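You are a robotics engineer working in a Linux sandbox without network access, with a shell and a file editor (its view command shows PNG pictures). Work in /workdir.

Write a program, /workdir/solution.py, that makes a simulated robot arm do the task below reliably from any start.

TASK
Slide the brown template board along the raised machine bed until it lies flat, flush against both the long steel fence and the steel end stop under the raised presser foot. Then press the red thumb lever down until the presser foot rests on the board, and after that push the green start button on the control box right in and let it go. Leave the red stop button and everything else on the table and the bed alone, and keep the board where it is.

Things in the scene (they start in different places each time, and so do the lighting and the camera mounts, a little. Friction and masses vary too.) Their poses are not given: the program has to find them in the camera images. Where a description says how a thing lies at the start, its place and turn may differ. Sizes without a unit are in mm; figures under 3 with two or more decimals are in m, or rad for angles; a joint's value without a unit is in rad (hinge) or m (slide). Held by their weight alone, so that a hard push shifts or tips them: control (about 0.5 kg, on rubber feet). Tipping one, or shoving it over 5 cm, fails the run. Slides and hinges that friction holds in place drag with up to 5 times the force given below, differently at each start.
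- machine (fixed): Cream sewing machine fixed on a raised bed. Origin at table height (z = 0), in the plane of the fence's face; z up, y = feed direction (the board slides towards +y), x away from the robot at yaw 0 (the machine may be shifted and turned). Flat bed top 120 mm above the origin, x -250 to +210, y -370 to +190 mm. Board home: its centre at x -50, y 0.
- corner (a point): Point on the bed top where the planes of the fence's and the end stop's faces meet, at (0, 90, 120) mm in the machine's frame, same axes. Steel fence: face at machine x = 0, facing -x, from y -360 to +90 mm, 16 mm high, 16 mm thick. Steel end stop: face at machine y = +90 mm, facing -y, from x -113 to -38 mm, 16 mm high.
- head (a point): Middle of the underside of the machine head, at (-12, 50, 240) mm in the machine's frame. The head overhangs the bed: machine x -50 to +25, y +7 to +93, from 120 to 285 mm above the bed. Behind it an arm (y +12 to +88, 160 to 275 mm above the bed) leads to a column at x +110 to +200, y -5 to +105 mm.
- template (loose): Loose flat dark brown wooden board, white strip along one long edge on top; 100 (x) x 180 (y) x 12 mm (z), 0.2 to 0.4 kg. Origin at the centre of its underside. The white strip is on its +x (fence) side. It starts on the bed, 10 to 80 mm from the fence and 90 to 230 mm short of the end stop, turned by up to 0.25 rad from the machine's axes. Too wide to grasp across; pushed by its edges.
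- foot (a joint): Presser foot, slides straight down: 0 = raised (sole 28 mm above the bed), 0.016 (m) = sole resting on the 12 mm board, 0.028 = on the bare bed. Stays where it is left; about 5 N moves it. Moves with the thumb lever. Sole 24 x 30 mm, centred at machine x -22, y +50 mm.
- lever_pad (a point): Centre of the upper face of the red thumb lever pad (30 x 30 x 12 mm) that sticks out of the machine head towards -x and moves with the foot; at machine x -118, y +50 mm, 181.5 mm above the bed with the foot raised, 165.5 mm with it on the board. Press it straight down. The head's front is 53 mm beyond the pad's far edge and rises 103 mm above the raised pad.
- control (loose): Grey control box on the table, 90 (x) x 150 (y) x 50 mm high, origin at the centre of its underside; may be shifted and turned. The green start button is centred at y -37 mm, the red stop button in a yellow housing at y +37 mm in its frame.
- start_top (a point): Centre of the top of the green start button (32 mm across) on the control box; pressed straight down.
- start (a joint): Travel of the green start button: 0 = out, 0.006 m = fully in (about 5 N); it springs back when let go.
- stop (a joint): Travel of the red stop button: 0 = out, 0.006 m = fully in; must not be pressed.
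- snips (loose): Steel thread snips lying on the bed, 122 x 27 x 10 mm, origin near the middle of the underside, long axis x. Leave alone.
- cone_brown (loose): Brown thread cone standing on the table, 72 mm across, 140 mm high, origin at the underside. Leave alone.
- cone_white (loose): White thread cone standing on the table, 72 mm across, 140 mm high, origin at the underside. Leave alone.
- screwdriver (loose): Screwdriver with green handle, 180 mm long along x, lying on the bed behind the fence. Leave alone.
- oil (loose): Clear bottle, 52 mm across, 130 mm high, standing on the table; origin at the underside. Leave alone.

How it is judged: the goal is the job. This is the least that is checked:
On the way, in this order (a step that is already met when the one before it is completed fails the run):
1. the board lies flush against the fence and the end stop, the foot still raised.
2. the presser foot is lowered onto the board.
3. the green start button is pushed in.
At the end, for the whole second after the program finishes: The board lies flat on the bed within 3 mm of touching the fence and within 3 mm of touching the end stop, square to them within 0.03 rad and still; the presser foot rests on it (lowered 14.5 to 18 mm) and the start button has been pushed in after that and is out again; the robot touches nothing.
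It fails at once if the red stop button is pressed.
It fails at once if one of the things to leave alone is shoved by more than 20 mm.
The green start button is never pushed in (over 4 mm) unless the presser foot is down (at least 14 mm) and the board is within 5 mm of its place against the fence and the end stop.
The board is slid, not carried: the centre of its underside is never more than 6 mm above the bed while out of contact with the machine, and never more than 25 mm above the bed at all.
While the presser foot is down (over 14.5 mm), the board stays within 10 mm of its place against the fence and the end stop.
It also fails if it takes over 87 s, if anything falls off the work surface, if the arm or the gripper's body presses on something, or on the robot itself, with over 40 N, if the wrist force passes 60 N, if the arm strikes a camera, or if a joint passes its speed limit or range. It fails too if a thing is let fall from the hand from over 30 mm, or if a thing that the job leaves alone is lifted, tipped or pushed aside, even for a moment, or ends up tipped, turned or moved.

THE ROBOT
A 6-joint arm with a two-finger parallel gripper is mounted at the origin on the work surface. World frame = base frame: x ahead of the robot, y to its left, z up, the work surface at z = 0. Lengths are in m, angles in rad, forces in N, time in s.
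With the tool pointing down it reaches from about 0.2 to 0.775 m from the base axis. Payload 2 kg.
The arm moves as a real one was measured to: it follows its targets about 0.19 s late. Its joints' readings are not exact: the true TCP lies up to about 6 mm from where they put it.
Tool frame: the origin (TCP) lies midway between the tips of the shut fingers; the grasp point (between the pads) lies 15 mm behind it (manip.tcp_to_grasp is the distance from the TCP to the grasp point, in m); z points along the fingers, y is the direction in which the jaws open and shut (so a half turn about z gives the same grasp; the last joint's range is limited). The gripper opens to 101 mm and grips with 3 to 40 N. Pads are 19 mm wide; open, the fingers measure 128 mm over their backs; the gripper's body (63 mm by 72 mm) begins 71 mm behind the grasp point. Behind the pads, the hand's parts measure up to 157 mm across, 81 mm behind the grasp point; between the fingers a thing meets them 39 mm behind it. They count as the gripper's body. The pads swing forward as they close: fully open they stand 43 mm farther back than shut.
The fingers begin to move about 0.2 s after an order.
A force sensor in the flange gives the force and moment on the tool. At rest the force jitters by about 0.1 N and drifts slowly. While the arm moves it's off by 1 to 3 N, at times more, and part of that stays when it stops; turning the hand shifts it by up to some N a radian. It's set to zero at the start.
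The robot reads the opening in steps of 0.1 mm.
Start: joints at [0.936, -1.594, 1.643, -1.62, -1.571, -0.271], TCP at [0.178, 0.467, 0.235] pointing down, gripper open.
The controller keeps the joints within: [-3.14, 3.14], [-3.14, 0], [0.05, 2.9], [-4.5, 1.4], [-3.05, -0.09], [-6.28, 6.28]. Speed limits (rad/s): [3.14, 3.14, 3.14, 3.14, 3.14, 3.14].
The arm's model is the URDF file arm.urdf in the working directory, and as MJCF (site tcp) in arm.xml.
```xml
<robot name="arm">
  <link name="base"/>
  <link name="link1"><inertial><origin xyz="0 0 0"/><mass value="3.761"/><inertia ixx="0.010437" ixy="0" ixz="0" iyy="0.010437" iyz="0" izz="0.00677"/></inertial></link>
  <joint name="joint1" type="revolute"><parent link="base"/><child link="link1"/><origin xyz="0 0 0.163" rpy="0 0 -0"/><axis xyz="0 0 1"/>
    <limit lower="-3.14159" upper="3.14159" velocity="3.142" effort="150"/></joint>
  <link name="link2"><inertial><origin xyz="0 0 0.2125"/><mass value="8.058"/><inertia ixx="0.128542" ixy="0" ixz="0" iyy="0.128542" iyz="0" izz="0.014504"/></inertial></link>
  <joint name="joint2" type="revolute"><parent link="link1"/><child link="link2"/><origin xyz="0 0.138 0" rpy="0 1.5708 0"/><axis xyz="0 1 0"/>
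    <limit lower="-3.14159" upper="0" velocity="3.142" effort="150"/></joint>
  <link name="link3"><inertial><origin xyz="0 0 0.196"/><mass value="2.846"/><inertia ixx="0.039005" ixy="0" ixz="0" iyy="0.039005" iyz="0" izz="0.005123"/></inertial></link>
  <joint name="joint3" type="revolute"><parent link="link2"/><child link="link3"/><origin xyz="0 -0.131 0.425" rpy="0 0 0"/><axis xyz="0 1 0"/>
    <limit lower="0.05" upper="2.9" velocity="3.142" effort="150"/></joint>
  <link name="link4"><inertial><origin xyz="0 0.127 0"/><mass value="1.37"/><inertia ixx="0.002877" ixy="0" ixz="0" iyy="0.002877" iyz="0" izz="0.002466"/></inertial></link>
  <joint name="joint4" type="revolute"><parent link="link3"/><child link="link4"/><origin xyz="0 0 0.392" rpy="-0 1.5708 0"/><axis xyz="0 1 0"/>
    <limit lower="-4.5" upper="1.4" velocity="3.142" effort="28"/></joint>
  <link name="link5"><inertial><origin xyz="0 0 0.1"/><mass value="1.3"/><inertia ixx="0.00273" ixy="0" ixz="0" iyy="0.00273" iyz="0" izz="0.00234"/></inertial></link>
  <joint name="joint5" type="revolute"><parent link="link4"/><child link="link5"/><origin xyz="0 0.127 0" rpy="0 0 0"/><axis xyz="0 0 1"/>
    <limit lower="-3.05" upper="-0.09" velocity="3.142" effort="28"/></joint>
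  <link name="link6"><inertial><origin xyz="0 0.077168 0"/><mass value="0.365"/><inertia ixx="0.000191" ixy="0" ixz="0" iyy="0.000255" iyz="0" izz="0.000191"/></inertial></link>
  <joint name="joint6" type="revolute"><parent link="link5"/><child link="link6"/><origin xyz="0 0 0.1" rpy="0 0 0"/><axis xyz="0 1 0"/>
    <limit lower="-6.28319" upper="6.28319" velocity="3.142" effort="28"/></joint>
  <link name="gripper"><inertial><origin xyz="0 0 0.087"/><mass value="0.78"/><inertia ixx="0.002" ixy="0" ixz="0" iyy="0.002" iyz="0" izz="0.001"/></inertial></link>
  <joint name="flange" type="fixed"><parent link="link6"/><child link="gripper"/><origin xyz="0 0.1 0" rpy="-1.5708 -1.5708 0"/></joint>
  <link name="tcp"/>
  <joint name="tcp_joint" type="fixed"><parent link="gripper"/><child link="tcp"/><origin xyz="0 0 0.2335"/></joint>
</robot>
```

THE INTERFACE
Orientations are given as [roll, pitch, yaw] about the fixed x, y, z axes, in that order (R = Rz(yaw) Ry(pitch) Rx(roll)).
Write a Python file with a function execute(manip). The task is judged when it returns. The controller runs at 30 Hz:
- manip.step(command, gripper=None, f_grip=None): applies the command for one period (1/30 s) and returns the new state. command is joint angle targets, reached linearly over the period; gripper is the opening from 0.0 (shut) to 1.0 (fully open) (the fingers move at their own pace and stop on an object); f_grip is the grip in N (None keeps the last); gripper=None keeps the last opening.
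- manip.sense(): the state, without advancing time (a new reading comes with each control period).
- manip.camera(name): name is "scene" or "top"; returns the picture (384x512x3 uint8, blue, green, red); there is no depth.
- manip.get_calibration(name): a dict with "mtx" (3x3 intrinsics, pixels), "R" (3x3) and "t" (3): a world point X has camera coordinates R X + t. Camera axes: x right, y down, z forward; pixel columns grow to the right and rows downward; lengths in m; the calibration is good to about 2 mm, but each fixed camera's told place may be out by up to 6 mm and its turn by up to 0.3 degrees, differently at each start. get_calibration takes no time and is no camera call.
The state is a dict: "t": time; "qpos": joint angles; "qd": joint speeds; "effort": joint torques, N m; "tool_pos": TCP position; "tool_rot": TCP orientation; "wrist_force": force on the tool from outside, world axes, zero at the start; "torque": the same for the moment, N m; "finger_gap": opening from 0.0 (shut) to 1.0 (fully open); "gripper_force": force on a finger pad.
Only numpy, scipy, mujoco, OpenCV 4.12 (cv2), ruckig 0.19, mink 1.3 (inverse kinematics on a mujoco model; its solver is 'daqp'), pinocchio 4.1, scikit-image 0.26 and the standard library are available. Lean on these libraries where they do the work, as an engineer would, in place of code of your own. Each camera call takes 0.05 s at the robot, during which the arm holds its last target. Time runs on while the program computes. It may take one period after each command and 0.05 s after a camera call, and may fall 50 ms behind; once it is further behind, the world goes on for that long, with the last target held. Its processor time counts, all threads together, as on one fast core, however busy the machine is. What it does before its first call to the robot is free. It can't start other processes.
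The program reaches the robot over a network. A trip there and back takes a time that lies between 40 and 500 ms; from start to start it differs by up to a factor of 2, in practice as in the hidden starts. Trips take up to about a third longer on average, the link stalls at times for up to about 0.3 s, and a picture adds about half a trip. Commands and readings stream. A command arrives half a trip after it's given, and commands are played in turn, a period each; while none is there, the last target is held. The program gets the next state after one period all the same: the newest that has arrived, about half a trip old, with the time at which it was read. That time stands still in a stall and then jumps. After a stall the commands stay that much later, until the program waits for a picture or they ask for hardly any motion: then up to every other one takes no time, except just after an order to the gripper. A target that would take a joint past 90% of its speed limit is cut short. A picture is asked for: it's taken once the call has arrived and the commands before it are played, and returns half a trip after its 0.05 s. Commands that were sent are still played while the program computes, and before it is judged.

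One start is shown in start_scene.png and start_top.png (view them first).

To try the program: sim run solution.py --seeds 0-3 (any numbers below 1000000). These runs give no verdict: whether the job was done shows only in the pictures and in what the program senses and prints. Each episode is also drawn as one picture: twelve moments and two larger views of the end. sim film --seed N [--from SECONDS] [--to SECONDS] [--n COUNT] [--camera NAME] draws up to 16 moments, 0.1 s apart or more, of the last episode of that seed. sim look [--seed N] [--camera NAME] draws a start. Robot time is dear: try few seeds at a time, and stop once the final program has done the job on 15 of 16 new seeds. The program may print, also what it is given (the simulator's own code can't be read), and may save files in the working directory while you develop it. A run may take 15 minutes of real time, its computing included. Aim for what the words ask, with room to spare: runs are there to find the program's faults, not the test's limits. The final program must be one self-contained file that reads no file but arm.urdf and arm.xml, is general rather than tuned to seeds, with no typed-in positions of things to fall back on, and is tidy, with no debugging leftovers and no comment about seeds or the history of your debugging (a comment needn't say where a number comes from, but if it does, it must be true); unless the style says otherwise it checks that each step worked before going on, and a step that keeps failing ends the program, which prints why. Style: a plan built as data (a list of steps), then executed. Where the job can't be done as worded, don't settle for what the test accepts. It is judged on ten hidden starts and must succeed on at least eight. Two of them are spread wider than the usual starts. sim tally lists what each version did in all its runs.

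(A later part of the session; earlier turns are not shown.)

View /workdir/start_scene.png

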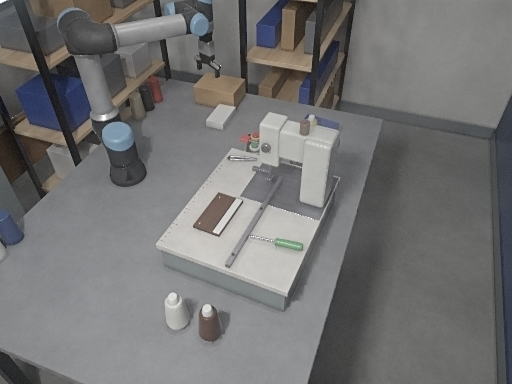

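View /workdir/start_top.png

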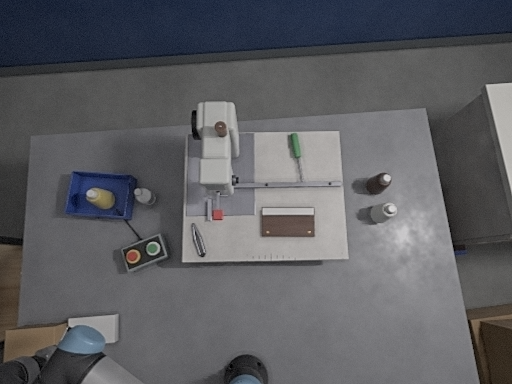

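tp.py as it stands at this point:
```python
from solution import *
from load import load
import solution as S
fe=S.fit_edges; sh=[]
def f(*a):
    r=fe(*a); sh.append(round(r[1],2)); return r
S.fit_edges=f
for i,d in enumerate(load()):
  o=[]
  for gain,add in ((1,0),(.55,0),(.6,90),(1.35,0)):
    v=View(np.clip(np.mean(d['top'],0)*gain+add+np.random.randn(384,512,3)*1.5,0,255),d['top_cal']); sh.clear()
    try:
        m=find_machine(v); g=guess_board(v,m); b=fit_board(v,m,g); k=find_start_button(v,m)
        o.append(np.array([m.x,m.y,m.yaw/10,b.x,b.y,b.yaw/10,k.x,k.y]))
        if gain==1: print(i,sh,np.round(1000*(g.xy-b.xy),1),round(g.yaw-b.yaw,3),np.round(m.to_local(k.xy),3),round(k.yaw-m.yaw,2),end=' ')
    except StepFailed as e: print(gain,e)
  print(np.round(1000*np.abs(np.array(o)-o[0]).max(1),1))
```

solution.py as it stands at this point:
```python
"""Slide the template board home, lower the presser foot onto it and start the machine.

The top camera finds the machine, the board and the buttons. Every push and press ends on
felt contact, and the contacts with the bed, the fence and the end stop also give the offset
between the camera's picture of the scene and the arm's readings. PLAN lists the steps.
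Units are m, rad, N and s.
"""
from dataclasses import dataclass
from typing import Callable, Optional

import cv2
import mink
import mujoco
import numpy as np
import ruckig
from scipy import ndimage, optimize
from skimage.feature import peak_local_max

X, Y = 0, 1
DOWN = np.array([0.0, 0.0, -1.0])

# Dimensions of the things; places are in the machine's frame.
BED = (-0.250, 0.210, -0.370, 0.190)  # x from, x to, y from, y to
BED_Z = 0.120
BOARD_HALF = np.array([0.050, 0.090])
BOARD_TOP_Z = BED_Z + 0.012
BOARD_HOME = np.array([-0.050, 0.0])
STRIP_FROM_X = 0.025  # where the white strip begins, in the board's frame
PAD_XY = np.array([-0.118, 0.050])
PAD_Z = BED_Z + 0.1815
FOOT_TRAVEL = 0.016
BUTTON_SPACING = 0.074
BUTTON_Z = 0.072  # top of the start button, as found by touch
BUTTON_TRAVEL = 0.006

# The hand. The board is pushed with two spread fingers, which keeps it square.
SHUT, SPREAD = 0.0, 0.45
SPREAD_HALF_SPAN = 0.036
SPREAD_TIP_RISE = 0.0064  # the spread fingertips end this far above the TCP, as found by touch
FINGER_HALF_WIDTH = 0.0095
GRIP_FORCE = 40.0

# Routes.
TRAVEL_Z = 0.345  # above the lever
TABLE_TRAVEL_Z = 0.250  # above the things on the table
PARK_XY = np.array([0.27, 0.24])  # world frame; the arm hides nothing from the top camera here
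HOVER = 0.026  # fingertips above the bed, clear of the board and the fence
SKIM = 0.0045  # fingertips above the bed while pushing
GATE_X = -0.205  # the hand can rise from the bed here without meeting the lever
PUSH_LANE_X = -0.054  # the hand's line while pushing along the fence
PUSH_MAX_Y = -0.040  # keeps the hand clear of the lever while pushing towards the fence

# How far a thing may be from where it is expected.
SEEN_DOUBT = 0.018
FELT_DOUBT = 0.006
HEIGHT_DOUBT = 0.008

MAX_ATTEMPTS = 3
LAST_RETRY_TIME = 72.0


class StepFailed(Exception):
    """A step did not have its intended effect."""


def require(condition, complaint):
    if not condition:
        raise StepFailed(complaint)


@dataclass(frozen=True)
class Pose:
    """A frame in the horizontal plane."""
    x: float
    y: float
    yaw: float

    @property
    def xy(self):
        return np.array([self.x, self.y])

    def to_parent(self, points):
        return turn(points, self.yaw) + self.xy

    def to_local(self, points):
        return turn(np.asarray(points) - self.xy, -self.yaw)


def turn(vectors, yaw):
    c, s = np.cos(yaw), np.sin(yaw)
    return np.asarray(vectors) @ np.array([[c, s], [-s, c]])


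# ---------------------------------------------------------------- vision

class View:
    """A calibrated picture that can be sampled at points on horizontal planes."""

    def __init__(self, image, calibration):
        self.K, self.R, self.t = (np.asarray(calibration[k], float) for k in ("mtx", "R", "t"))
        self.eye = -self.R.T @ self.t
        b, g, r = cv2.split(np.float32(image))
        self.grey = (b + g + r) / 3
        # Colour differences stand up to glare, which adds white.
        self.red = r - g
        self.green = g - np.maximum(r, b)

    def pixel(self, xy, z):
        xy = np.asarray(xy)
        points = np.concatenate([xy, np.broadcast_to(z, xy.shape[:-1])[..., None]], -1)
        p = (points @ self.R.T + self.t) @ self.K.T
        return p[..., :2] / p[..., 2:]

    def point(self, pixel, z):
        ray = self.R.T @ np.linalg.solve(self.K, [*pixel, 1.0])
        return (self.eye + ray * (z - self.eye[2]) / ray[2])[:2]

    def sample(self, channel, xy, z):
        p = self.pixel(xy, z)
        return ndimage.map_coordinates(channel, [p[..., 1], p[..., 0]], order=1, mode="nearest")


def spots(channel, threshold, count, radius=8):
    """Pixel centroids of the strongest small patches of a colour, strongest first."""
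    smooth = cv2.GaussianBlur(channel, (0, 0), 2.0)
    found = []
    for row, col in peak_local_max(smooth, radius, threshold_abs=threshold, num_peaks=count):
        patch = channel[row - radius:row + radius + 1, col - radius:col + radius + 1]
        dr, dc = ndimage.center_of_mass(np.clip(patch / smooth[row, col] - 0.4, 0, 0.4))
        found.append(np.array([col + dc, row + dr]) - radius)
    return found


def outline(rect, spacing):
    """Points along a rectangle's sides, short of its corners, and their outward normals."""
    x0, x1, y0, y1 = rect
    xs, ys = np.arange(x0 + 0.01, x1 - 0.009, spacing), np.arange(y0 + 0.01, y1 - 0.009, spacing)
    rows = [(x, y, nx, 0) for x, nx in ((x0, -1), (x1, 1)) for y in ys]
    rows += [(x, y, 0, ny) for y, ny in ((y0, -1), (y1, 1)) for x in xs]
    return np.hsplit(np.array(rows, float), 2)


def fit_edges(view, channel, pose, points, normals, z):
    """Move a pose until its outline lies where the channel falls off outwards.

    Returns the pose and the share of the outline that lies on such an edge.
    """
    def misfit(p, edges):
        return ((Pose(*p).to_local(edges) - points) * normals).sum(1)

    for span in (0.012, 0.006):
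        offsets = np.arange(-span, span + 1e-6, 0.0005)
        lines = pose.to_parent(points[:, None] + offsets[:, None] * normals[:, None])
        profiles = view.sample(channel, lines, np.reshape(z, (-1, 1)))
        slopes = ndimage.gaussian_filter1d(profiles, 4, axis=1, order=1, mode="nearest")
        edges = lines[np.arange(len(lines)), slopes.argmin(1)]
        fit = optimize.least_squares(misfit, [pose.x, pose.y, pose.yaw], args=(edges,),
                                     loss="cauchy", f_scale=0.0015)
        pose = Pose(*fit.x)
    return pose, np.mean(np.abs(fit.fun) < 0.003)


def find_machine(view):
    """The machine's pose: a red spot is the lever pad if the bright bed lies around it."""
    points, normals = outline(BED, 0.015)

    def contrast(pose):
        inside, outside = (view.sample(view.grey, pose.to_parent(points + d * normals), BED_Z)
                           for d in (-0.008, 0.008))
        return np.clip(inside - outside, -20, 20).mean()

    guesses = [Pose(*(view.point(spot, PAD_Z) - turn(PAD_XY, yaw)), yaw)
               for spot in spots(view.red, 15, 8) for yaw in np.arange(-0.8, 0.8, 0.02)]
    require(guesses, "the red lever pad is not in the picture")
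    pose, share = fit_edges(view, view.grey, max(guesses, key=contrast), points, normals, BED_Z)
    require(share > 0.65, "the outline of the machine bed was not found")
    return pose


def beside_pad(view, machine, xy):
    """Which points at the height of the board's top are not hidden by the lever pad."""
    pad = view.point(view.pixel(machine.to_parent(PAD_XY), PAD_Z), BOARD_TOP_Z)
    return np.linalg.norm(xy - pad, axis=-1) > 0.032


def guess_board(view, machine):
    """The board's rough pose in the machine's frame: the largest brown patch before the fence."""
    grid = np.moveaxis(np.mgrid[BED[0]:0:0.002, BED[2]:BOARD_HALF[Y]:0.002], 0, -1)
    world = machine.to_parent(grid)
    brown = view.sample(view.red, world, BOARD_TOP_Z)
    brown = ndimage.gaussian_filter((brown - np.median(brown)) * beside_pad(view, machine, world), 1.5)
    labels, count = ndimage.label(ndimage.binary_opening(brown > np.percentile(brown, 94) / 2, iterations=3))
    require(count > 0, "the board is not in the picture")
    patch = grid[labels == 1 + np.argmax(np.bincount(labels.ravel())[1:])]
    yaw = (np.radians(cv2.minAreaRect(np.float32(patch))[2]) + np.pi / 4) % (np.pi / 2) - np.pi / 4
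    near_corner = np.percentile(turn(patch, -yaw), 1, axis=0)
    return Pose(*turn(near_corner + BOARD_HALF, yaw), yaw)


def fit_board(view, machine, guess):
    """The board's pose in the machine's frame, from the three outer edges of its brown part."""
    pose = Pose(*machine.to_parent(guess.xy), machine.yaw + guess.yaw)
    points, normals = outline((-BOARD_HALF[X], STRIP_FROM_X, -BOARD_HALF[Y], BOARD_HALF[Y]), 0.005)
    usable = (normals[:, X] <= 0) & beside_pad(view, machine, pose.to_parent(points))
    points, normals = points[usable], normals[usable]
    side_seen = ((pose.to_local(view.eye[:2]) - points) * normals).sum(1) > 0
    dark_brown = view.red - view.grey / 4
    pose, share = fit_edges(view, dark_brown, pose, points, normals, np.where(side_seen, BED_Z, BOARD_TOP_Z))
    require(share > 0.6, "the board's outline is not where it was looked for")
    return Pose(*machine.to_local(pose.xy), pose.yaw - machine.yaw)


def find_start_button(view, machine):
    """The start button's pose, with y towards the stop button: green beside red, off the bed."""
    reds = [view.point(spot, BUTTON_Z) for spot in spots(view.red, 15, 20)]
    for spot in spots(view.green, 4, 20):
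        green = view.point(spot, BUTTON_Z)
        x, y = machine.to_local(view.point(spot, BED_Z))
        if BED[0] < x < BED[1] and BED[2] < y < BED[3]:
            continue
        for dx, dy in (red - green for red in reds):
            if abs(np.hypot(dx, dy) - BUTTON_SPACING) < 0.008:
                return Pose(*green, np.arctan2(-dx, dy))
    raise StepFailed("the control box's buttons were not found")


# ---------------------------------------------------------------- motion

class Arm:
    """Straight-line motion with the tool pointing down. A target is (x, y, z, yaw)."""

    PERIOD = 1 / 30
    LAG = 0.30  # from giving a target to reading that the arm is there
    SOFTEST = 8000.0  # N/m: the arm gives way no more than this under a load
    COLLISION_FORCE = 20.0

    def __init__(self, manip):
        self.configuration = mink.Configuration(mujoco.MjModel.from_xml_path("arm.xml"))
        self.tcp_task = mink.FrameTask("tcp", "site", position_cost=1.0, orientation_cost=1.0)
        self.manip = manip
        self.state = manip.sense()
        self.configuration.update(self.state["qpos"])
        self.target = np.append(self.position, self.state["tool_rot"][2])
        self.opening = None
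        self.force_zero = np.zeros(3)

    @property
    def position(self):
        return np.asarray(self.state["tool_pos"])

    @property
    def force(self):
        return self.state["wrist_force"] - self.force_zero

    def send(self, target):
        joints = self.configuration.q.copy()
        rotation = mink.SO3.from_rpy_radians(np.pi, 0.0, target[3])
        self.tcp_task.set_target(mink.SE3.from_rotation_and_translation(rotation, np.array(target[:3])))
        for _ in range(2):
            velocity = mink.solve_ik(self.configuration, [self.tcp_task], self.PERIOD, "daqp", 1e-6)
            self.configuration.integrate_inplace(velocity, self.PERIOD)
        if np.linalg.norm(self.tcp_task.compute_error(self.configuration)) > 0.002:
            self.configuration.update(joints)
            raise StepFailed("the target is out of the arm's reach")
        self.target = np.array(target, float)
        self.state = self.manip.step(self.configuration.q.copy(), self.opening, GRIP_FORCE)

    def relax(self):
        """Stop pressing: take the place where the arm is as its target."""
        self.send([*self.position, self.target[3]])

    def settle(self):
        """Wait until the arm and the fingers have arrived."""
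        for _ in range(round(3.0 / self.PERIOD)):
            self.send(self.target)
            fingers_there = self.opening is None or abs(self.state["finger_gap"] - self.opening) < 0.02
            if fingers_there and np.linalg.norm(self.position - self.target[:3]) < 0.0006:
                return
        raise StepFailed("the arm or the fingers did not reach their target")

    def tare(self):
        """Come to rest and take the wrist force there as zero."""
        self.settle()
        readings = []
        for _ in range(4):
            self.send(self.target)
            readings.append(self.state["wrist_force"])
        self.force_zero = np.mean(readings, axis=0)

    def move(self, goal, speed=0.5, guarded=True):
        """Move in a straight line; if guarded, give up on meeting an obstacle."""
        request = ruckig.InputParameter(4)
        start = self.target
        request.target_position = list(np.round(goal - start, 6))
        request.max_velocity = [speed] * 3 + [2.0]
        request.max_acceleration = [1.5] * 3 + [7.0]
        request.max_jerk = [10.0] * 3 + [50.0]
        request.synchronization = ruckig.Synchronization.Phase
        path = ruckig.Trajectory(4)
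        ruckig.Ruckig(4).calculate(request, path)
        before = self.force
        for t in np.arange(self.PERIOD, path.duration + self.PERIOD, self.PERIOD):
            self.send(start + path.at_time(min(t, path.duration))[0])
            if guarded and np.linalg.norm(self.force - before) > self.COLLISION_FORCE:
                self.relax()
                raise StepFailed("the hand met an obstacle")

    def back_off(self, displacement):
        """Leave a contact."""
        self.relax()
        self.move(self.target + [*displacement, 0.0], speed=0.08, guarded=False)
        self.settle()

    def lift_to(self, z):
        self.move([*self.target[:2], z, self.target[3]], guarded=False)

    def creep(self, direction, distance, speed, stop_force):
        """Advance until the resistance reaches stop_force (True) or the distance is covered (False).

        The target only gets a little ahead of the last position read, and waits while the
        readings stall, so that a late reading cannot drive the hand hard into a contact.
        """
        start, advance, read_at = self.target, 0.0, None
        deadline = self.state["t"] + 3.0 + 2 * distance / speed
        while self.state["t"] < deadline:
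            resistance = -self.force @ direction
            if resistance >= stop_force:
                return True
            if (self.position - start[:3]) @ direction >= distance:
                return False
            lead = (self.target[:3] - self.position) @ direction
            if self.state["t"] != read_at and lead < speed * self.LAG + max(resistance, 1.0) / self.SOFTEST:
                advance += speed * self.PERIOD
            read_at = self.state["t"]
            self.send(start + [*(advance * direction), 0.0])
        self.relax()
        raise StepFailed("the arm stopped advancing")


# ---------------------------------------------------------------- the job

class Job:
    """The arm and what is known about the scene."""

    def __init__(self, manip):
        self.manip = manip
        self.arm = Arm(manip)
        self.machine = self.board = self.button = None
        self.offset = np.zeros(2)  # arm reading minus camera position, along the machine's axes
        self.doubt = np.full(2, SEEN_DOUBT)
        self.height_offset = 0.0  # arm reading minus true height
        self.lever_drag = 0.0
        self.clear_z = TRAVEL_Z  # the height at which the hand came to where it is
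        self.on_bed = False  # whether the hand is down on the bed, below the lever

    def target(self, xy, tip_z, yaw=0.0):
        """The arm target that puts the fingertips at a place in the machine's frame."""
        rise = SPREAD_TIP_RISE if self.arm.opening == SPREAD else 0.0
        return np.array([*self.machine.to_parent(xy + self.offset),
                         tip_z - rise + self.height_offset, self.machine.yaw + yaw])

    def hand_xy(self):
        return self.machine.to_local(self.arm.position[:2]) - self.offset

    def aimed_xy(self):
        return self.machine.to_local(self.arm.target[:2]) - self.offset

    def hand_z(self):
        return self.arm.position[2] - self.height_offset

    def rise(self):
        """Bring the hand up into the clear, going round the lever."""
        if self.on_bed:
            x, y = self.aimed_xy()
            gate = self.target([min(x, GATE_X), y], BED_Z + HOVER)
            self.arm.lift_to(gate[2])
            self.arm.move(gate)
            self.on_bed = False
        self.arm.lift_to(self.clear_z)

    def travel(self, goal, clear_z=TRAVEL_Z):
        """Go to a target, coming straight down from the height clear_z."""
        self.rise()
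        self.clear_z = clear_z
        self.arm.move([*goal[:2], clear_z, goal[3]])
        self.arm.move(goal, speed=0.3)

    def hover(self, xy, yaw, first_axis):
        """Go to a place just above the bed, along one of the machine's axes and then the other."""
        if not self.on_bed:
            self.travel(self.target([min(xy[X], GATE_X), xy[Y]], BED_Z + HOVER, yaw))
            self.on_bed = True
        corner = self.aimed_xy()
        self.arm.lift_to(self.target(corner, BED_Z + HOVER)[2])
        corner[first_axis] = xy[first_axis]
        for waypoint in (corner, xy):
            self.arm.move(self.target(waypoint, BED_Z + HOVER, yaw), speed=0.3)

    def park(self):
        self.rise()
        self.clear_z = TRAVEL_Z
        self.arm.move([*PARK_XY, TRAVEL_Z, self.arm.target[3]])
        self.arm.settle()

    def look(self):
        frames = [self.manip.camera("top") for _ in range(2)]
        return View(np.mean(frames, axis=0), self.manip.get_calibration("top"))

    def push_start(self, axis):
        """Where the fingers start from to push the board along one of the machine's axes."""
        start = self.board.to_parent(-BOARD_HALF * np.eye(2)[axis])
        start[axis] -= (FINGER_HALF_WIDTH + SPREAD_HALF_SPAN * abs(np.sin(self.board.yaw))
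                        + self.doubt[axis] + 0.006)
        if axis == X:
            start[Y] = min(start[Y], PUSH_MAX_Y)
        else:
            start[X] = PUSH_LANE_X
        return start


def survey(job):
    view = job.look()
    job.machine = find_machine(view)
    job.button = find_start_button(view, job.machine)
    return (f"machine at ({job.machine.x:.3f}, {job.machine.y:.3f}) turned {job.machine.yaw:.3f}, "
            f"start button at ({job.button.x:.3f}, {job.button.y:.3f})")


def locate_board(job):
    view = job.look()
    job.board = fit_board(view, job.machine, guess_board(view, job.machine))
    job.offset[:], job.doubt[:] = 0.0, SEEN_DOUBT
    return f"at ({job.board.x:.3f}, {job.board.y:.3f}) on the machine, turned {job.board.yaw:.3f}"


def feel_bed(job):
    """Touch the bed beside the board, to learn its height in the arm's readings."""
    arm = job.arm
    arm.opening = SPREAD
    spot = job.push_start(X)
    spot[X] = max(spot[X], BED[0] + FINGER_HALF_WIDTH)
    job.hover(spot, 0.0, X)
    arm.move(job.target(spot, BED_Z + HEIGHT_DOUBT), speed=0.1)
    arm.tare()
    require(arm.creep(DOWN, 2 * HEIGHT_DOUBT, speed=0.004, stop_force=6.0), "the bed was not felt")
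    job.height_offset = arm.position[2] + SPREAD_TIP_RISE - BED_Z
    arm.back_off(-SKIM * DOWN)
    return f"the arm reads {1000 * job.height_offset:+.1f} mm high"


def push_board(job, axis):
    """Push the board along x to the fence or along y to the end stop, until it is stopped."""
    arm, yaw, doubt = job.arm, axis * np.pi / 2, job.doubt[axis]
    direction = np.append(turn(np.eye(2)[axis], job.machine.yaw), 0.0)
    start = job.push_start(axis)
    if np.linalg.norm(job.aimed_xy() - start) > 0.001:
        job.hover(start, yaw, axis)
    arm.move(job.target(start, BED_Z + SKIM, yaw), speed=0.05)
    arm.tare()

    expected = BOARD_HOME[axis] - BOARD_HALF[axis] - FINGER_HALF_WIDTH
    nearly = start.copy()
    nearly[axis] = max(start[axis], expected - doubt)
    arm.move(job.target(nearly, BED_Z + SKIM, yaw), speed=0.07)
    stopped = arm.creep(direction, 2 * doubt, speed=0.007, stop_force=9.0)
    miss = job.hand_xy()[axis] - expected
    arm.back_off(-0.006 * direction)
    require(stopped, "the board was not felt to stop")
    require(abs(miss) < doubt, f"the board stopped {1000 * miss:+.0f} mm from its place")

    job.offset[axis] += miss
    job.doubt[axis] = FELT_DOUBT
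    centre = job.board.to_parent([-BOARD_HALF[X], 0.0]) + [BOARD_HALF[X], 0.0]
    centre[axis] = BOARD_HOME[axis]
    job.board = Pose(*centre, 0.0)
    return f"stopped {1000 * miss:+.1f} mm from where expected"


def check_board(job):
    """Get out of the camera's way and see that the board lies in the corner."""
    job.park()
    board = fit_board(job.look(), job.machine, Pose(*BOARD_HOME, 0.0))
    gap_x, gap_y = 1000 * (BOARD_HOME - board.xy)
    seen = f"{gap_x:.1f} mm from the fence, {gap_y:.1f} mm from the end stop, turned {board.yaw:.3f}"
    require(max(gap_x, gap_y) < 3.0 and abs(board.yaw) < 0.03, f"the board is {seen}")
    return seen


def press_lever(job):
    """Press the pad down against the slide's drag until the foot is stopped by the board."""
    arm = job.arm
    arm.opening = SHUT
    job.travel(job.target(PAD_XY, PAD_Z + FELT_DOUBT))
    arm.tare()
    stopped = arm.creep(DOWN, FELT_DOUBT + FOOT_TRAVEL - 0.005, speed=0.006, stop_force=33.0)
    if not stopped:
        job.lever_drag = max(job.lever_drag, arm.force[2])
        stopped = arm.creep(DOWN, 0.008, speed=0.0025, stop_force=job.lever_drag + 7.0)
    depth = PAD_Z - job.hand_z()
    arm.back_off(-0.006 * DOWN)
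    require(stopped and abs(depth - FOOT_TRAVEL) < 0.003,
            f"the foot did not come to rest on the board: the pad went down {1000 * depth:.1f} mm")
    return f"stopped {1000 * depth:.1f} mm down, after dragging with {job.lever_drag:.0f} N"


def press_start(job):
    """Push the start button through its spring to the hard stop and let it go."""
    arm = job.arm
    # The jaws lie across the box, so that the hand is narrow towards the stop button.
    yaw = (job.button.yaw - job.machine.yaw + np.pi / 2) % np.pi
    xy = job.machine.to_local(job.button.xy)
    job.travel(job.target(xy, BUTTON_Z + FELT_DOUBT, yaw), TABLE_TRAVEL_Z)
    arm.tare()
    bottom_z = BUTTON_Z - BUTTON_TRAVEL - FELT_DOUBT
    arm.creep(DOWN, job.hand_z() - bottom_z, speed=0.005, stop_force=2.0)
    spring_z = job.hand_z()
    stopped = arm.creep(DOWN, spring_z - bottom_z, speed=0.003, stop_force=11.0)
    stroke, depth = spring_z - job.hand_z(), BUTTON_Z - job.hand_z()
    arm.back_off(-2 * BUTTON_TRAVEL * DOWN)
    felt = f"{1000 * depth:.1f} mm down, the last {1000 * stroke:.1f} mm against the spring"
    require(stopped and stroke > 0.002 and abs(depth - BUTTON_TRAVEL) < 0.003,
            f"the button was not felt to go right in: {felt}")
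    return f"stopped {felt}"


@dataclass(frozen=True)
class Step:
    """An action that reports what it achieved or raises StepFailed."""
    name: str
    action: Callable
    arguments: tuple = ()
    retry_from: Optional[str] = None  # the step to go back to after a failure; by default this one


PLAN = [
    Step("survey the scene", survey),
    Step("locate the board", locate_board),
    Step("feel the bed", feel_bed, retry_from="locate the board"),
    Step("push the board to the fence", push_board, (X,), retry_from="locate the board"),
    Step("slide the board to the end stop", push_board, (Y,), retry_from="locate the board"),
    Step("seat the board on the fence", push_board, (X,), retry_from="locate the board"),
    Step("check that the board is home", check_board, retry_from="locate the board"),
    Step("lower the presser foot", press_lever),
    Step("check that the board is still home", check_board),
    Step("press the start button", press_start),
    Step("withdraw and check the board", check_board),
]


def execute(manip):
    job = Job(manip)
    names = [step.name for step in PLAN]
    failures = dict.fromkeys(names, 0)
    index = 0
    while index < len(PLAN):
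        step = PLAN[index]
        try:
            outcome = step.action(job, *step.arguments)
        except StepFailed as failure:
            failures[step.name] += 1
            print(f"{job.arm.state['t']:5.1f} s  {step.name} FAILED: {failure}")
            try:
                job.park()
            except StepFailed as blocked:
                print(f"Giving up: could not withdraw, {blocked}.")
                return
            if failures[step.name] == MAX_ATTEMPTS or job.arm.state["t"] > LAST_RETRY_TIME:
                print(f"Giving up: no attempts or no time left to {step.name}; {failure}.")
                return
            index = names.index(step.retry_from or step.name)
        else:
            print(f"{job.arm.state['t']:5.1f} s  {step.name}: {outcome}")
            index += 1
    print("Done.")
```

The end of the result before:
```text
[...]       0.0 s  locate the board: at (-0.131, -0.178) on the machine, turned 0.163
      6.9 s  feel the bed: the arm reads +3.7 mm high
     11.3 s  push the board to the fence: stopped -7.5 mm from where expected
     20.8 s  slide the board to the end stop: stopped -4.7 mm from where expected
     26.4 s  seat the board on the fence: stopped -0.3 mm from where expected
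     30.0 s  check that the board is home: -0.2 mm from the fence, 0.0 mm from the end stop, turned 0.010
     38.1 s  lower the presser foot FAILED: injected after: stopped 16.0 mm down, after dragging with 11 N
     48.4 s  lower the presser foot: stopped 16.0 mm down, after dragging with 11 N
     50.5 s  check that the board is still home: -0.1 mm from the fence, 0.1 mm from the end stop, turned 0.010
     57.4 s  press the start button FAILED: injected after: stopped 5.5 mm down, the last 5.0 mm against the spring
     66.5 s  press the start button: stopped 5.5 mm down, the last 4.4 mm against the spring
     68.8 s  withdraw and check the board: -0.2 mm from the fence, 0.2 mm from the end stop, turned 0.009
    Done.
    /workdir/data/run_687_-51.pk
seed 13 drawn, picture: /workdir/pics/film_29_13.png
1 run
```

```bash
cd /workdir; cat > tb2.py <<'E'
import pickle,sys,numpy as np,cv2
import solution as S
imgs,top,scene,cal=pickle.load(open('data/run_567_55.pk.img','rb'))
V=[]
for d in imgs:
    v=S.View.__new__(S.View); v.__dict__.update(d); V.append(v)
m=S.find_machine(V[0]); ims=[]
g=np.moveaxis(np.mgrid[.04:-.16:-.00033,.14:-.14:-.00033],0,-1)
vs=S.View(scene,cal); ms,sh=S.fit_edges(vs,vs.grey,m,*S.outline(S.BED,.015),S.BED_Z)
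for v,img,mm in ((V[0],top,m),(vs,scene,ms)):
    p=v.pixel(mm.to_parent(g),.132).astype('f')
    im=cv2.remap(img,p[...,0],p[...,1],cv2.INTER_CUBIC); im=cv2.convertScaleAbs(im,alpha=1.5)
    for x,y in S.outline((-.1,0,-.09,.09),.01)[0]: cv2.circle(im,(int((.14-y)/.00033),int((.04-x)/.00033)),1,(0,255,0),-1)
    ims.append(im)
cv2.imwrite('/tmp/a.png',np.hstack(ims))
E
python tb2.py
```

View /tmp/a.png

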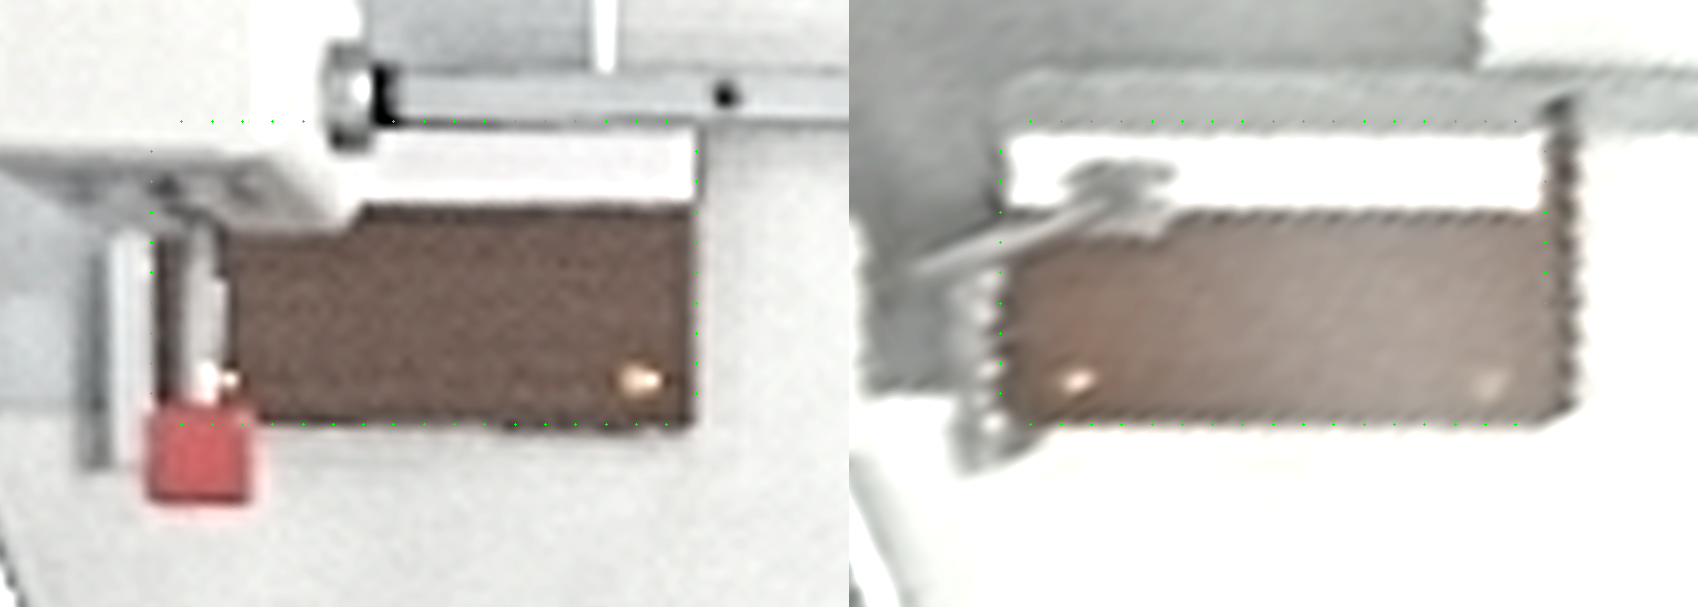

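```bash
cd /workdir; python - <<'E'
s=open('solution.py').read()
def rep(a,b):
    global s
    assert s.count(a)==1,(s.count(a),a)
    s=s.replace(a,b)
rep('''    require(max(gap_x, gap_y) < 3.0 and abs(board.yaw) < 0.03, f"the board is {seen}")
    return seen
''','''    require(max(gaps) < SEEN_GAP and abs(board.yaw) < SEEN_TURN, f"the board is {seen}")
    return seen
''')
rep('''    gap_x, gap_y = 1000 * (BOARD_HOME - board.xy)
    seen = f"{gap_x:.1f} mm from the fence, {gap_y:.1f} mm from the end stop, turned {board.yaw:.3f}"
''','''    gaps = BOARD_HOME - board.xy
    seen = (f"{1000 * gaps[X]:.1f} mm from the fence, {1000 * gaps[Y]:.1f} mm from the end stop, "
            f"turned {board.yaw:.3f}")
''')
rep('''MAX_ATTEMPTS = 3
''','''# The least gap and turn of the board that the camera can tell, at about 3.5 mm a pixel.
SEEN_GAP = 0.004
SEEN_TURN = 0.055

MAX_ATTEMPTS = 3
''')
rep("SOFTEST = 8000.0  # N/m: the arm gives way no more than this under a load","STIFFNESS = 8000.0  # N/m, a low figure for how the arm gives way under load")
rep("self.SOFTEST","self.STIFFNESS")
rep('''class Arm:
    """Straight''','''class Arm:
    """Straight''')
rep('''            lead = (self.target[:3] - self.position) @ direction
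            if self.state["t"] != read_at and lead < speed * self.LAG + max(resistance, 1.0) / self.STIFFNESS:
''','''            lead = (self.target[:3] - self.position) @ direction
            allowed = speed * self.LAG + max(resistance, 1.0) / self.STIFFNESS
            if self.state["t"] != read_at and lead < allowed:
''')
open('solution.py','w').write(s)
E
sed -n '1,70p;225,560p' solution.py
```

```text
"""Slide the template board home, lower the presser foot onto it and start the machine.

The top camera finds the machine, the board and the buttons. Every push and press ends on
felt contact, and the contacts with the bed, the fence and the end stop also give the offset
between the camera's picture of the scene and the arm's readings. PLAN lists the steps.
Units are m, rad, N and s.
"""
from dataclasses import dataclass
from typing import Callable, Optional

import cv2
import mink
import mujoco
import numpy as np
import ruckig
from scipy import ndimage, optimize
from skimage.feature import peak_local_max

X, Y = 0, 1
DOWN = np.array([0.0, 0.0, -1.0])

# Dimensions of the things; places are in the machine's frame.
BED = (-0.250, 0.210, -0.370, 0.190)  # x from, x to, y from, y to
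BED_Z = 0.120
BOARD_HALF = np.array([0.050, 0.090])
BOARD_TOP_Z = BED_Z + 0.012
BOARD_HOME = np.array([-0.050, 0.0])
STRIP_FROM_X = 0.025  # where the white strip begins, in the board's frame
PAD_XY = np.array([-0.118, 0.050])
PAD_Z = BED_Z + 0.1815
FOOT_TRAVEL = 0.016
BUTTON_SPACING = 0.074
BUTTON_Z = 0.072  # top of the start button, as found by touch
BUTTON_TRAVEL = 0.006

# The hand. The board is pushed with two spread fingers, which keeps it square.
SHUT, SPREAD = 0.0, 0.45
SPREAD_HALF_SPAN = 0.036
SPREAD_TIP_RISE = 0.0064  # the spread fingertips end this far above the TCP, as found by touch
FINGER_HALF_WIDTH = 0.0095
GRIP_FORCE = 40.0

# Routes.
TRAVEL_Z = 0.345  # above the lever
TABLE_TRAVEL_Z = 0.250  # above the things on the table
PARK_XY = np.array([0.27, 0.24])  # world frame; the arm hides nothing from the top camera here
HOVER = 0.026  # fingertips above the bed, clear of the board and the fence
SKIM = 0.0045  # fingertips above the bed while pushing
GATE_X = -0.205  # the hand can rise from the bed here without meeting the lever
PUSH_LANE_X = -0.054  # the hand's line while pushing along the fence
PUSH_MAX_Y = -0.040  # keeps the hand clear of the lever while pushing towards the fence

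# How far a thing may be from where it is expected.
SEEN_DOUBT = 0.018
FELT_DOUBT = 0.006
HEIGHT_DOUBT = 0.008

# The least gap and turn of the board that the camera can tell, at about 3.5 mm a pixel.
SEEN_GAP = 0.004
SEEN_TURN = 0.055

MAX_ATTEMPTS = 3
LAST_RETRY_TIME = 72.0


class StepFailed(Exception):
    """A step did not have its intended effect."""


def require(condition, complaint):
        for dx, dy in (red - green for red in reds):
            if abs(np.hypot(dx, dy) - BUTTON_SPACING) < 0.008:
                return Pose(*green, np.arctan2(-dx, dy))
    raise StepFailed("the control box's buttons were not found")


# ---------------------------------------------------------------- motion

class Arm:
    """Straight-line motion with the tool pointing down. A target is (x, y, z, yaw)."""

    PERIOD = 1 / 30
    LAG = 0.30  # from giving a target to reading that the arm is there
    STIFFNESS = 8000.0  # N/m, a low figure for how the arm gives way under load
    COLLISION_FORCE = 20.0

    def __init__(self, manip):
        self.configuration = mink.Configuration(mujoco.MjModel.from_xml_path("arm.xml"))
        self.tcp_task = mink.FrameTask("tcp", "site", position_cost=1.0, orientation_cost=1.0)
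        self.manip = manip
        self.state = manip.sense()
        self.configuration.update(self.state["qpos"])
        self.target = np.append(self.position, self.state["tool_rot"][2])
        self.opening = None
        self.force_zero = np.zeros(3)

    @property
    def position(self):
        return np.asarray(self.state["tool_pos"])

    @property
    def force(self):
        return self.state["wrist_force"] - self.force_zero

    def send(self, target):
        joints = self.configuration.q.copy()
        rotation = mink.SO3.from_rpy_radians(np.pi, 0.0, target[3])
        self.tcp_task.set_target(mink.SE3.from_rotation_and_translation(rotation, np.array(target[:3])))
        for _ in range(2):
            velocity = mink.solve_ik(self.configuration, [self.tcp_task], self.PERIOD, "daqp", 1e-6)
            self.configuration.integrate_inplace(velocity, self.PERIOD)
        if np.linalg.norm(self.tcp_task.compute_error(self.configuration)) > 0.002:
            self.configuration.update(joints)
            raise StepFailed("the target is out of the arm's reach")
        self.target = np.array(target, float)
        self.state = self.manip.step(self.configuration.q.copy(), self.opening, GRIP_FORCE)

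    def relax(self):
        """Stop pressing: take the place where the arm is as its target."""
        self.send([*self.position, self.target[3]])

    def settle(self):
        """Wait until the arm and the fingers have arrived."""
        for _ in range(round(3.0 / self.PERIOD)):
            self.send(self.target)
            fingers_there = self.opening is None or abs(self.state["finger_gap"] - self.opening) < 0.02
            if fingers_there and np.linalg.norm(self.position - self.target[:3]) < 0.0006:
                return
        raise StepFailed("the arm or the fingers did not reach their target")

    def tare(self):
        """Come to rest and take the wrist force there as zero."""
        self.settle()
        readings = []
        for _ in range(4):
            self.send(self.target)
            readings.append(self.state["wrist_force"])
        self.force_zero = np.mean(readings, axis=0)

    def move(self, goal, speed=0.5, guarded=True):
        """Move in a straight line; if guarded, give up on meeting an obstacle."""
        request = ruckig.InputParameter(4)
        start = self.target
        request.target_position = list(np.round(goal - start, 6))
        request.max_velocity = [speed] * 3 + [2.0]
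        request.max_acceleration = [1.5] * 3 + [7.0]
        request.max_jerk = [10.0] * 3 + [50.0]
        request.synchronization = ruckig.Synchronization.Phase
        path = ruckig.Trajectory(4)
        ruckig.Ruckig(4).calculate(request, path)
        before = self.force
        for t in np.arange(self.PERIOD, path.duration + self.PERIOD, self.PERIOD):
            self.send(start + path.at_time(min(t, path.duration))[0])
            if guarded and np.linalg.norm(self.force - before) > self.COLLISION_FORCE:
                self.relax()
                raise StepFailed("the hand met an obstacle")

    def back_off(self, displacement):
        """Leave a contact."""
        self.relax()
        self.move(self.target + [*displacement, 0.0], speed=0.08, guarded=False)
        self.settle()

    def lift_to(self, z):
        self.move([*self.target[:2], z, self.target[3]], guarded=False)

    def creep(self, direction, distance, speed, stop_force):
        """Advance until the resistance reaches stop_force (True) or the distance is covered (False).

        The target only gets a little ahead of the last position read, and waits while the
        readings stall, so that a late reading cannot drive the hand hard into a contact.
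        """
        start, advance, read_at = self.target, 0.0, None
        deadline = self.state["t"] + 3.0 + 2 * distance / speed
        while self.state["t"] < deadline:
            resistance = -self.force @ direction
            if resistance >= stop_force:
                return True
            if (self.position - start[:3]) @ direction >= distance:
                return False
            lead = (self.target[:3] - self.position) @ direction
            allowed = speed * self.LAG + max(resistance, 1.0) / self.STIFFNESS
            if self.state["t"] != read_at and lead < allowed:
                advance += speed * self.PERIOD
            read_at = self.state["t"]
            self.send(start + [*(advance * direction), 0.0])
        self.relax()
        raise StepFailed("the arm stopped advancing")


# ---------------------------------------------------------------- the job

class Job:
    """The arm and what is known about the scene."""

    def __init__(self, manip):
        self.manip = manip
        self.arm = Arm(manip)
        self.machine = self.board = self.button = None
        self.offset = np.zeros(2)  # arm reading minus camera position, along the machine's axes
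        self.doubt = np.full(2, SEEN_DOUBT)
        self.height_offset = 0.0  # arm reading minus true height
        self.lever_drag = 0.0
        self.clear_z = TRAVEL_Z  # the height at which the hand came to where it is
        self.on_bed = False  # whether the hand is down on the bed, below the lever

    def target(self, xy, tip_z, yaw=0.0):
        """The arm target that puts the fingertips at a place in the machine's frame."""
        rise = SPREAD_TIP_RISE if self.arm.opening == SPREAD else 0.0
        return np.array([*self.machine.to_parent(xy + self.offset),
                         tip_z - rise + self.height_offset, self.machine.yaw + yaw])

    def hand_xy(self):
        return self.machine.to_local(self.arm.position[:2]) - self.offset

    def aimed_xy(self):
        return self.machine.to_local(self.arm.target[:2]) - self.offset

    def hand_z(self):
        return self.arm.position[2] - self.height_offset

    def rise(self):
        """Bring the hand up into the clear, going round the lever."""
        if self.on_bed:
            x, y = self.aimed_xy()
            gate = self.target([min(x, GATE_X), y], BED_Z + HOVER)
            self.arm.lift_to(gate[2])
            self.arm.move(gate)
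            self.on_bed = False
        self.arm.lift_to(self.clear_z)

    def travel(self, goal, clear_z=TRAVEL_Z):
        """Go to a target, coming straight down from the height clear_z."""
        self.rise()
        self.clear_z = clear_z
        self.arm.move([*goal[:2], clear_z, goal[3]])
        self.arm.move(goal, speed=0.3)

    def hover(self, xy, yaw, first_axis):
        """Go to a place just above the bed, along one of the machine's axes and then the other."""
        if not self.on_bed:
            self.travel(self.target([min(xy[X], GATE_X), xy[Y]], BED_Z + HOVER, yaw))
            self.on_bed = True
        corner = self.aimed_xy()
        self.arm.lift_to(self.target(corner, BED_Z + HOVER)[2])
        corner[first_axis] = xy[first_axis]
        for waypoint in (corner, xy):
            self.arm.move(self.target(waypoint, BED_Z + HOVER, yaw), speed=0.3)

    def park(self):
        self.rise()
        self.clear_z = TRAVEL_Z
        self.arm.move([*PARK_XY, TRAVEL_Z, self.arm.target[3]])
        self.arm.settle()

    def look(self):
        frames = [self.manip.camera("top") for _ in range(2)]
        return View(np.mean(frames, axis=0), self.manip.get_calibration("top"))

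    def push_start(self, axis):
        """Where the fingers start from to push the board along one of the machine's axes."""
        start = self.board.to_parent(-BOARD_HALF * np.eye(2)[axis])
        start[axis] -= (FINGER_HALF_WIDTH + SPREAD_HALF_SPAN * abs(np.sin(self.board.yaw))
                        + self.doubt[axis] + 0.006)
        if axis == X:
            start[Y] = min(start[Y], PUSH_MAX_Y)
        else:
            start[X] = PUSH_LANE_X
        return start


def survey(job):
    view = job.look()
    job.machine = find_machine(view)
    job.button = find_start_button(view, job.machine)
    return (f"machine at ({job.machine.x:.3f}, {job.machine.y:.3f}) turned {job.machine.yaw:.3f}, "
            f"start button at ({job.button.x:.3f}, {job.button.y:.3f})")


def locate_board(job):
    view = job.look()
    job.board = fit_board(view, job.machine, guess_board(view, job.machine))
    job.offset[:], job.doubt[:] = 0.0, SEEN_DOUBT
    return f"at ({job.board.x:.3f}, {job.board.y:.3f}) on the machine, turned {job.board.yaw:.3f}"


def feel_bed(job):
    """Touch the bed beside the board, to learn its height in the arm's readings."""
    arm = job.arm
    arm.opening = SPREAD
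    spot = job.push_start(X)
    spot[X] = max(spot[X], BED[0] + FINGER_HALF_WIDTH)
    job.hover(spot, 0.0, X)
    arm.move(job.target(spot, BED_Z + HEIGHT_DOUBT), speed=0.1)
    arm.tare()
    require(arm.creep(DOWN, 2 * HEIGHT_DOUBT, speed=0.004, stop_force=6.0), "the bed was not felt")
    job.height_offset = arm.position[2] + SPREAD_TIP_RISE - BED_Z
    arm.back_off(-SKIM * DOWN)
    return f"the arm reads {1000 * job.height_offset:+.1f} mm high"


def push_board(job, axis):
    """Push the board along x to the fence or along y to the end stop, until it is stopped."""
    arm, yaw, doubt = job.arm, axis * np.pi / 2, job.doubt[axis]
    direction = np.append(turn(np.eye(2)[axis], job.machine.yaw), 0.0)
    start = job.push_start(axis)
    if np.linalg.norm(job.aimed_xy() - start) > 0.001:
        job.hover(start, yaw, axis)
    arm.move(job.target(start, BED_Z + SKIM, yaw), speed=0.05)
    arm.tare()

    expected = BOARD_HOME[axis] - BOARD_HALF[axis] - FINGER_HALF_WIDTH
    nearly = start.copy()
    nearly[axis] = max(start[axis], expected - doubt)
    arm.move(job.target(nearly, BED_Z + SKIM, yaw), speed=0.07)
    stopped = arm.creep(direction, 2 * doubt, speed=0.007, stop_force=9.0)
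    miss = job.hand_xy()[axis] - expected
    arm.back_off(-0.006 * direction)
    require(stopped, "the board was not felt to stop")
    require(abs(miss) < doubt, f"the board stopped {1000 * miss:+.0f} mm from its place")

    job.offset[axis] += miss
    job.doubt[axis] = FELT_DOUBT
    centre = job.board.to_parent([-BOARD_HALF[X], 0.0]) + [BOARD_HALF[X], 0.0]
    centre[axis] = BOARD_HOME[axis]
    job.board = Pose(*centre, 0.0)
    return f"stopped {1000 * miss:+.1f} mm from where expected"


def check_board(job):
    """Get out of the camera's way and see that the board lies in the corner."""
    job.park()
    board = fit_board(job.look(), job.machine, Pose(*BOARD_HOME, 0.0))
    gaps = BOARD_HOME - board.xy
    seen = (f"{1000 * gaps[X]:.1f} mm from the fence, {1000 * gaps[Y]:.1f} mm from the end stop, "
            f"turned {board.yaw:.3f}")
    require(max(gaps) < SEEN_GAP and abs(board.yaw) < SEEN_TURN, f"the board is {seen}")
    return seen


def press_lever(job):
    """Press the pad down against the slide's drag until the foot is stopped by the board."""
    arm = job.arm
    arm.opening = SHUT
    job.travel(job.target(PAD_XY, PAD_Z + FELT_DOUBT))
    arm.tare()
    stopped = arm.creep(DOWN, FELT_DOUBT + FOOT_TRAVEL - 0.005, speed=0.006, stop_force=33.0)
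    if not stopped:
        job.lever_drag = max(job.lever_drag, arm.force[2])
        stopped = arm.creep(DOWN, 0.008, speed=0.0025, stop_force=job.lever_drag + 7.0)
    depth = PAD_Z - job.hand_z()
    arm.back_off(-0.006 * DOWN)
    require(stopped and abs(depth - FOOT_TRAVEL) < 0.003,
            f"the foot did not come to rest on the board: the pad went down {1000 * depth:.1f} mm")
    return f"stopped {1000 * depth:.1f} mm down, after dragging with {job.lever_drag:.0f} N"


def press_start(job):
    """Push the start button through its spring to the hard stop and let it go."""
    arm = job.arm
    # The jaws lie across the box, so that the hand is narrow towards the stop button.
    yaw = (job.button.yaw - job.machine.yaw + np.pi / 2) % np.pi
    xy = job.machine.to_local(job.button.xy)
    job.travel(job.target(xy, BUTTON_Z + FELT_DOUBT, yaw), TABLE_TRAVEL_Z)
    arm.tare()
    bottom_z = BUTTON_Z - BUTTON_TRAVEL - FELT_DOUBT
    arm.creep(DOWN, job.hand_z() - bottom_z, speed=0.005, stop_force=2.0)
    spring_z = job.hand_z()
    stopped = arm.creep(DOWN, spring_z - bottom_z, speed=0.003, stop_force=11.0)
    stroke, depth = spring_z - job.hand_z(), BUTTON_Z - job.hand_z()
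    arm.back_off(-2 * BUTTON_TRAVEL * DOWN)
    felt = f"{1000 * depth:.1f} mm down, the last {1000 * stroke:.1f} mm against the spring"
    require(stopped and stroke > 0.002 and abs(depth - BUTTON_TRAVEL) < 0.003,
            f"the button was not felt to go right in: {felt}")
    return f"stopped {felt}"


@dataclass(frozen=True)
class Step:
    """An action that reports what it achieved or raises StepFailed."""
    name: str
    action: Callable
    arguments: tuple = ()
    retry_from: Optional[str] = None  # the step to go back to after a failure; by default this one


PLAN = [
    Step("survey the scene", survey),
    Step("locate the board", locate_board),
    Step("feel the bed", feel_bed, retry_from="locate the board"),
    Step("push the board to the fence", push_board, (X,), retry_from="locate the board"),
    Step("slide the board to the end stop", push_board, (Y,), retry_from="locate the board"),
    Step("seat the board on the fence", push_board, (X,), retry_from="locate the board"),
    Step("check that the board is home", check_board, retry_from="locate the board"),
    Step("lower the presser foot", press_lever),
    Step("check that the board is still home", check_board),
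    Step("press the start button", press_start),
    Step("withdraw and check the board", check_board),
]


def execute(manip):
    job = Job(manip)
    names = [step.name for step in PLAN]
    failures = dict.fromkeys(names, 0)
    index = 0
```

```bash
cd /workdir; python - <<'E'
s=open('solution.py').read()
s=s.replace("STRIP_FROM_X = 0.025 ","STRIP_FROM_X = 0.022 ")
s=s.replace("GATE_X = -0.205","CLEARANCE = 0.006  # fingers from a thing before and after touching it\nGATE_X = -0.205")
s=s.replace("self.doubt[axis] + 0.006)","self.doubt[axis] + CLEARANCE)").replace("arm.back_off(-0.006 * direction)","arm.back_off(-CLEARANCE * direction)").replace("arm.back_off(-0.006 * DOWN)","arm.back_off(-CLEARANCE * DOWN)").replace("arm.back_off(-2 * BUTTON_TRAVEL * DOWN)","arm.back_off(-(BUTTON_TRAVEL + CLEARANCE) * DOWN)")
s=s.replace('''    """Press the pad down against the slide's drag until the foot is stopped by the board."""
''','''    """Press the pad down until the foot is stopped by the board.

    The first part of the stroke measures the slide's drag; a rise above it is the board.
    """
''')
open('solution.py','w').write(s)
E
python tp.py | grep -c "not "; sim run solution.py --seeds 100-103
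```

```text
0
seed 100: ran (53.18 s, 0.13 s of it while the program computed)
  peaks (forces smoothed over 0.04 s; joint_speed as a share of its limit): {'wrist_N': 22.28, 'joint_speed': 0.69}
  printed:
      0.0 s  survey the scene: machine at (0.656, -0.055) turned -0.029, start button at (0.479, 0.281)
      0.0 s  locate the board: at (-0.086, -0.141) on the machine, turned 0.035
      7.5 s  feel the bed: the arm reads +3.7 mm high
     12.8 s  push the board to the fence: stopped +3.6 mm from where expected
     23.3 s  slide the board to the end stop: stopped +9.0 mm from where expected
     28.7 s  seat the board on the fence: stopped -0.4 mm from where expected
     32.3 s  check that the board is home: -0.3 mm from the fence, -0.0 mm from the end stop, turned 0.003
     40.4 s  lower the presser foot: stopped 16.0 mm down, after dragging with 11 N
     42.5 s  check that the board is still home: -0.2 mm from the fence, -0.1 mm from the end stop, turned 0.006
     49.4 s  press the start button: stopped 5.7 mm down, the last 5.5 mm against the spring
     51.6 s  withdraw and check the board: -0.2 mm from the fence, -0.0 mm from the end stop, turned 0.003
    Done.
seed 101: ran (53.46 s, 0.12 s of it while the program computed)
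  peaks (forces smoothed over 0.04 s; joint_speed as a share of its limit): {'wrist_N': 21.34, 'joint_speed': 0.68}
  printed:
      0.0 s  survey the scene: machine at (0.676, -0.074) turned -0.016, start button at (0.494, 0.233)
      0.0 s  locate the board: at (-0.108, -0.208) on the machine, turned -0.139
      7.4 s  feel the bed: the arm reads +3.9 mm high
     12.9 s  push the board to the fence: stopped +1.1 mm from where expected
     23.2 s  slide the board to the end stop: stopped +1.2 mm from where expected
     28.6 s  seat the board on the fence: stopped -0.3 mm from where expected
     32.3 s  check that the board is home: -0.8 mm from the fence, -1.0 mm from the end stop, turned -0.000
     40.4 s  lower the presser foot: stopped 16.1 mm down, after dragging with 10 N
     42.4 s  check that the board is still home: -0.8 mm from the fence, -1.0 mm from the end stop, turned 0.001
     49.7 s  press the start button: stopped 6.0 mm down, the last 6.3 mm against the spring
     51.9 s  withdraw and check the board: -0.7 mm from the fence, -1.1 mm from the end stop, turned 0.002
    Done.
seed 102: ran (51.83 s, 0.08 s of it while the program computed)
  peaks (forces smoothed over 0.04 s; joint_speed as a share of its limit): {'wrist_N': 21.07, 'joint_speed': 0.68}
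  printed:
      0.0 s  survey the scene: machine at (0.690, -0.102) turned 0.019, start button at (0.491, 0.245)
      0.0 s  locate the board: at (-0.098, -0.199) on the machine, turned -0.171
      7.5 s  feel the bed: the arm reads +4.1 mm high
     12.0 s  push the board to the fence: stopped -4.4 mm from where expected
     21.6 s  slide the board to the end stop: stopped -3.4 mm from where expected
     27.1 s  seat the board on the fence: stopped +0.1 mm from where expected
     30.8 s  check that the board is home: 0.4 mm from the fence, -0.8 mm from the end stop, turned 0.016
     39.0 s  lower the presser foot: stopped 16.3 mm down, after dragging with 11 N
     41.2 s  check that the board is still home: 0.6 mm from the fence, -0.8 mm from the end stop, turned 0.019
     48.1 s  press the start button: stopped 6.2 mm down, the last 5.1 mm against the spring
     50.3 s  withdraw and check the board: 0.6 mm from the fence, -0.8 mm from the end stop, turned 0.019
    Done.
seed 103: ran (51.11 s, 0.12 s of it while the program computed)
  peaks (forces smoothed over 0.04 s; joint_speed as a share of its limit): {'wrist_N': 21.48, 'joint_speed': 0.7}
  printed:
      0.0 s  survey the scene: machine at (0.609, -0.015) turned -0.046, start button at (0.426, 0.328)
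      0.0 s  locate the board: at (-0.102, -0.167) on the machine, turned 0.058
      7.7 s  feel the bed: the arm reads +3.4 mm high
     12.9 s  push the board to the fence: stopped +1.5 mm from where expected
     21.3 s  slide the board to the end stop: stopped -10.5 mm from where expected
     26.7 s  seat the board on the fence: stopped -0.3 mm from where expected
     30.2 s  check that the board is home: -1.1 mm from the fence, 0.5 mm from the end stop, turned 0.006
     38.1 s  lower the presser foot: stopped 16.0 mm down, after dragging with 11 N
     40.1 s  check that the board is still home: -1.1 mm from the fence, 0.6 mm from the end stop, turned 0.006
     47.4 s  press the start button: stopped 5.6 mm down, the last 5.4 mm against the spring
     49.5 s  withdraw and check the board: -1.0 mm from the fence, 0.5 mm from the end stop, turned 0.006
    Done.
seed 100 drawn, picture: /workdir/pics/film_33_100.png
seed 101 drawn, picture: /workdir/pics/film_33_101.png
seed 102 drawn, picture: /workdir/pics/film_33_102.png
seed 103 drawn, picture: /workdir/pics/film_33_103.png
4 run
```

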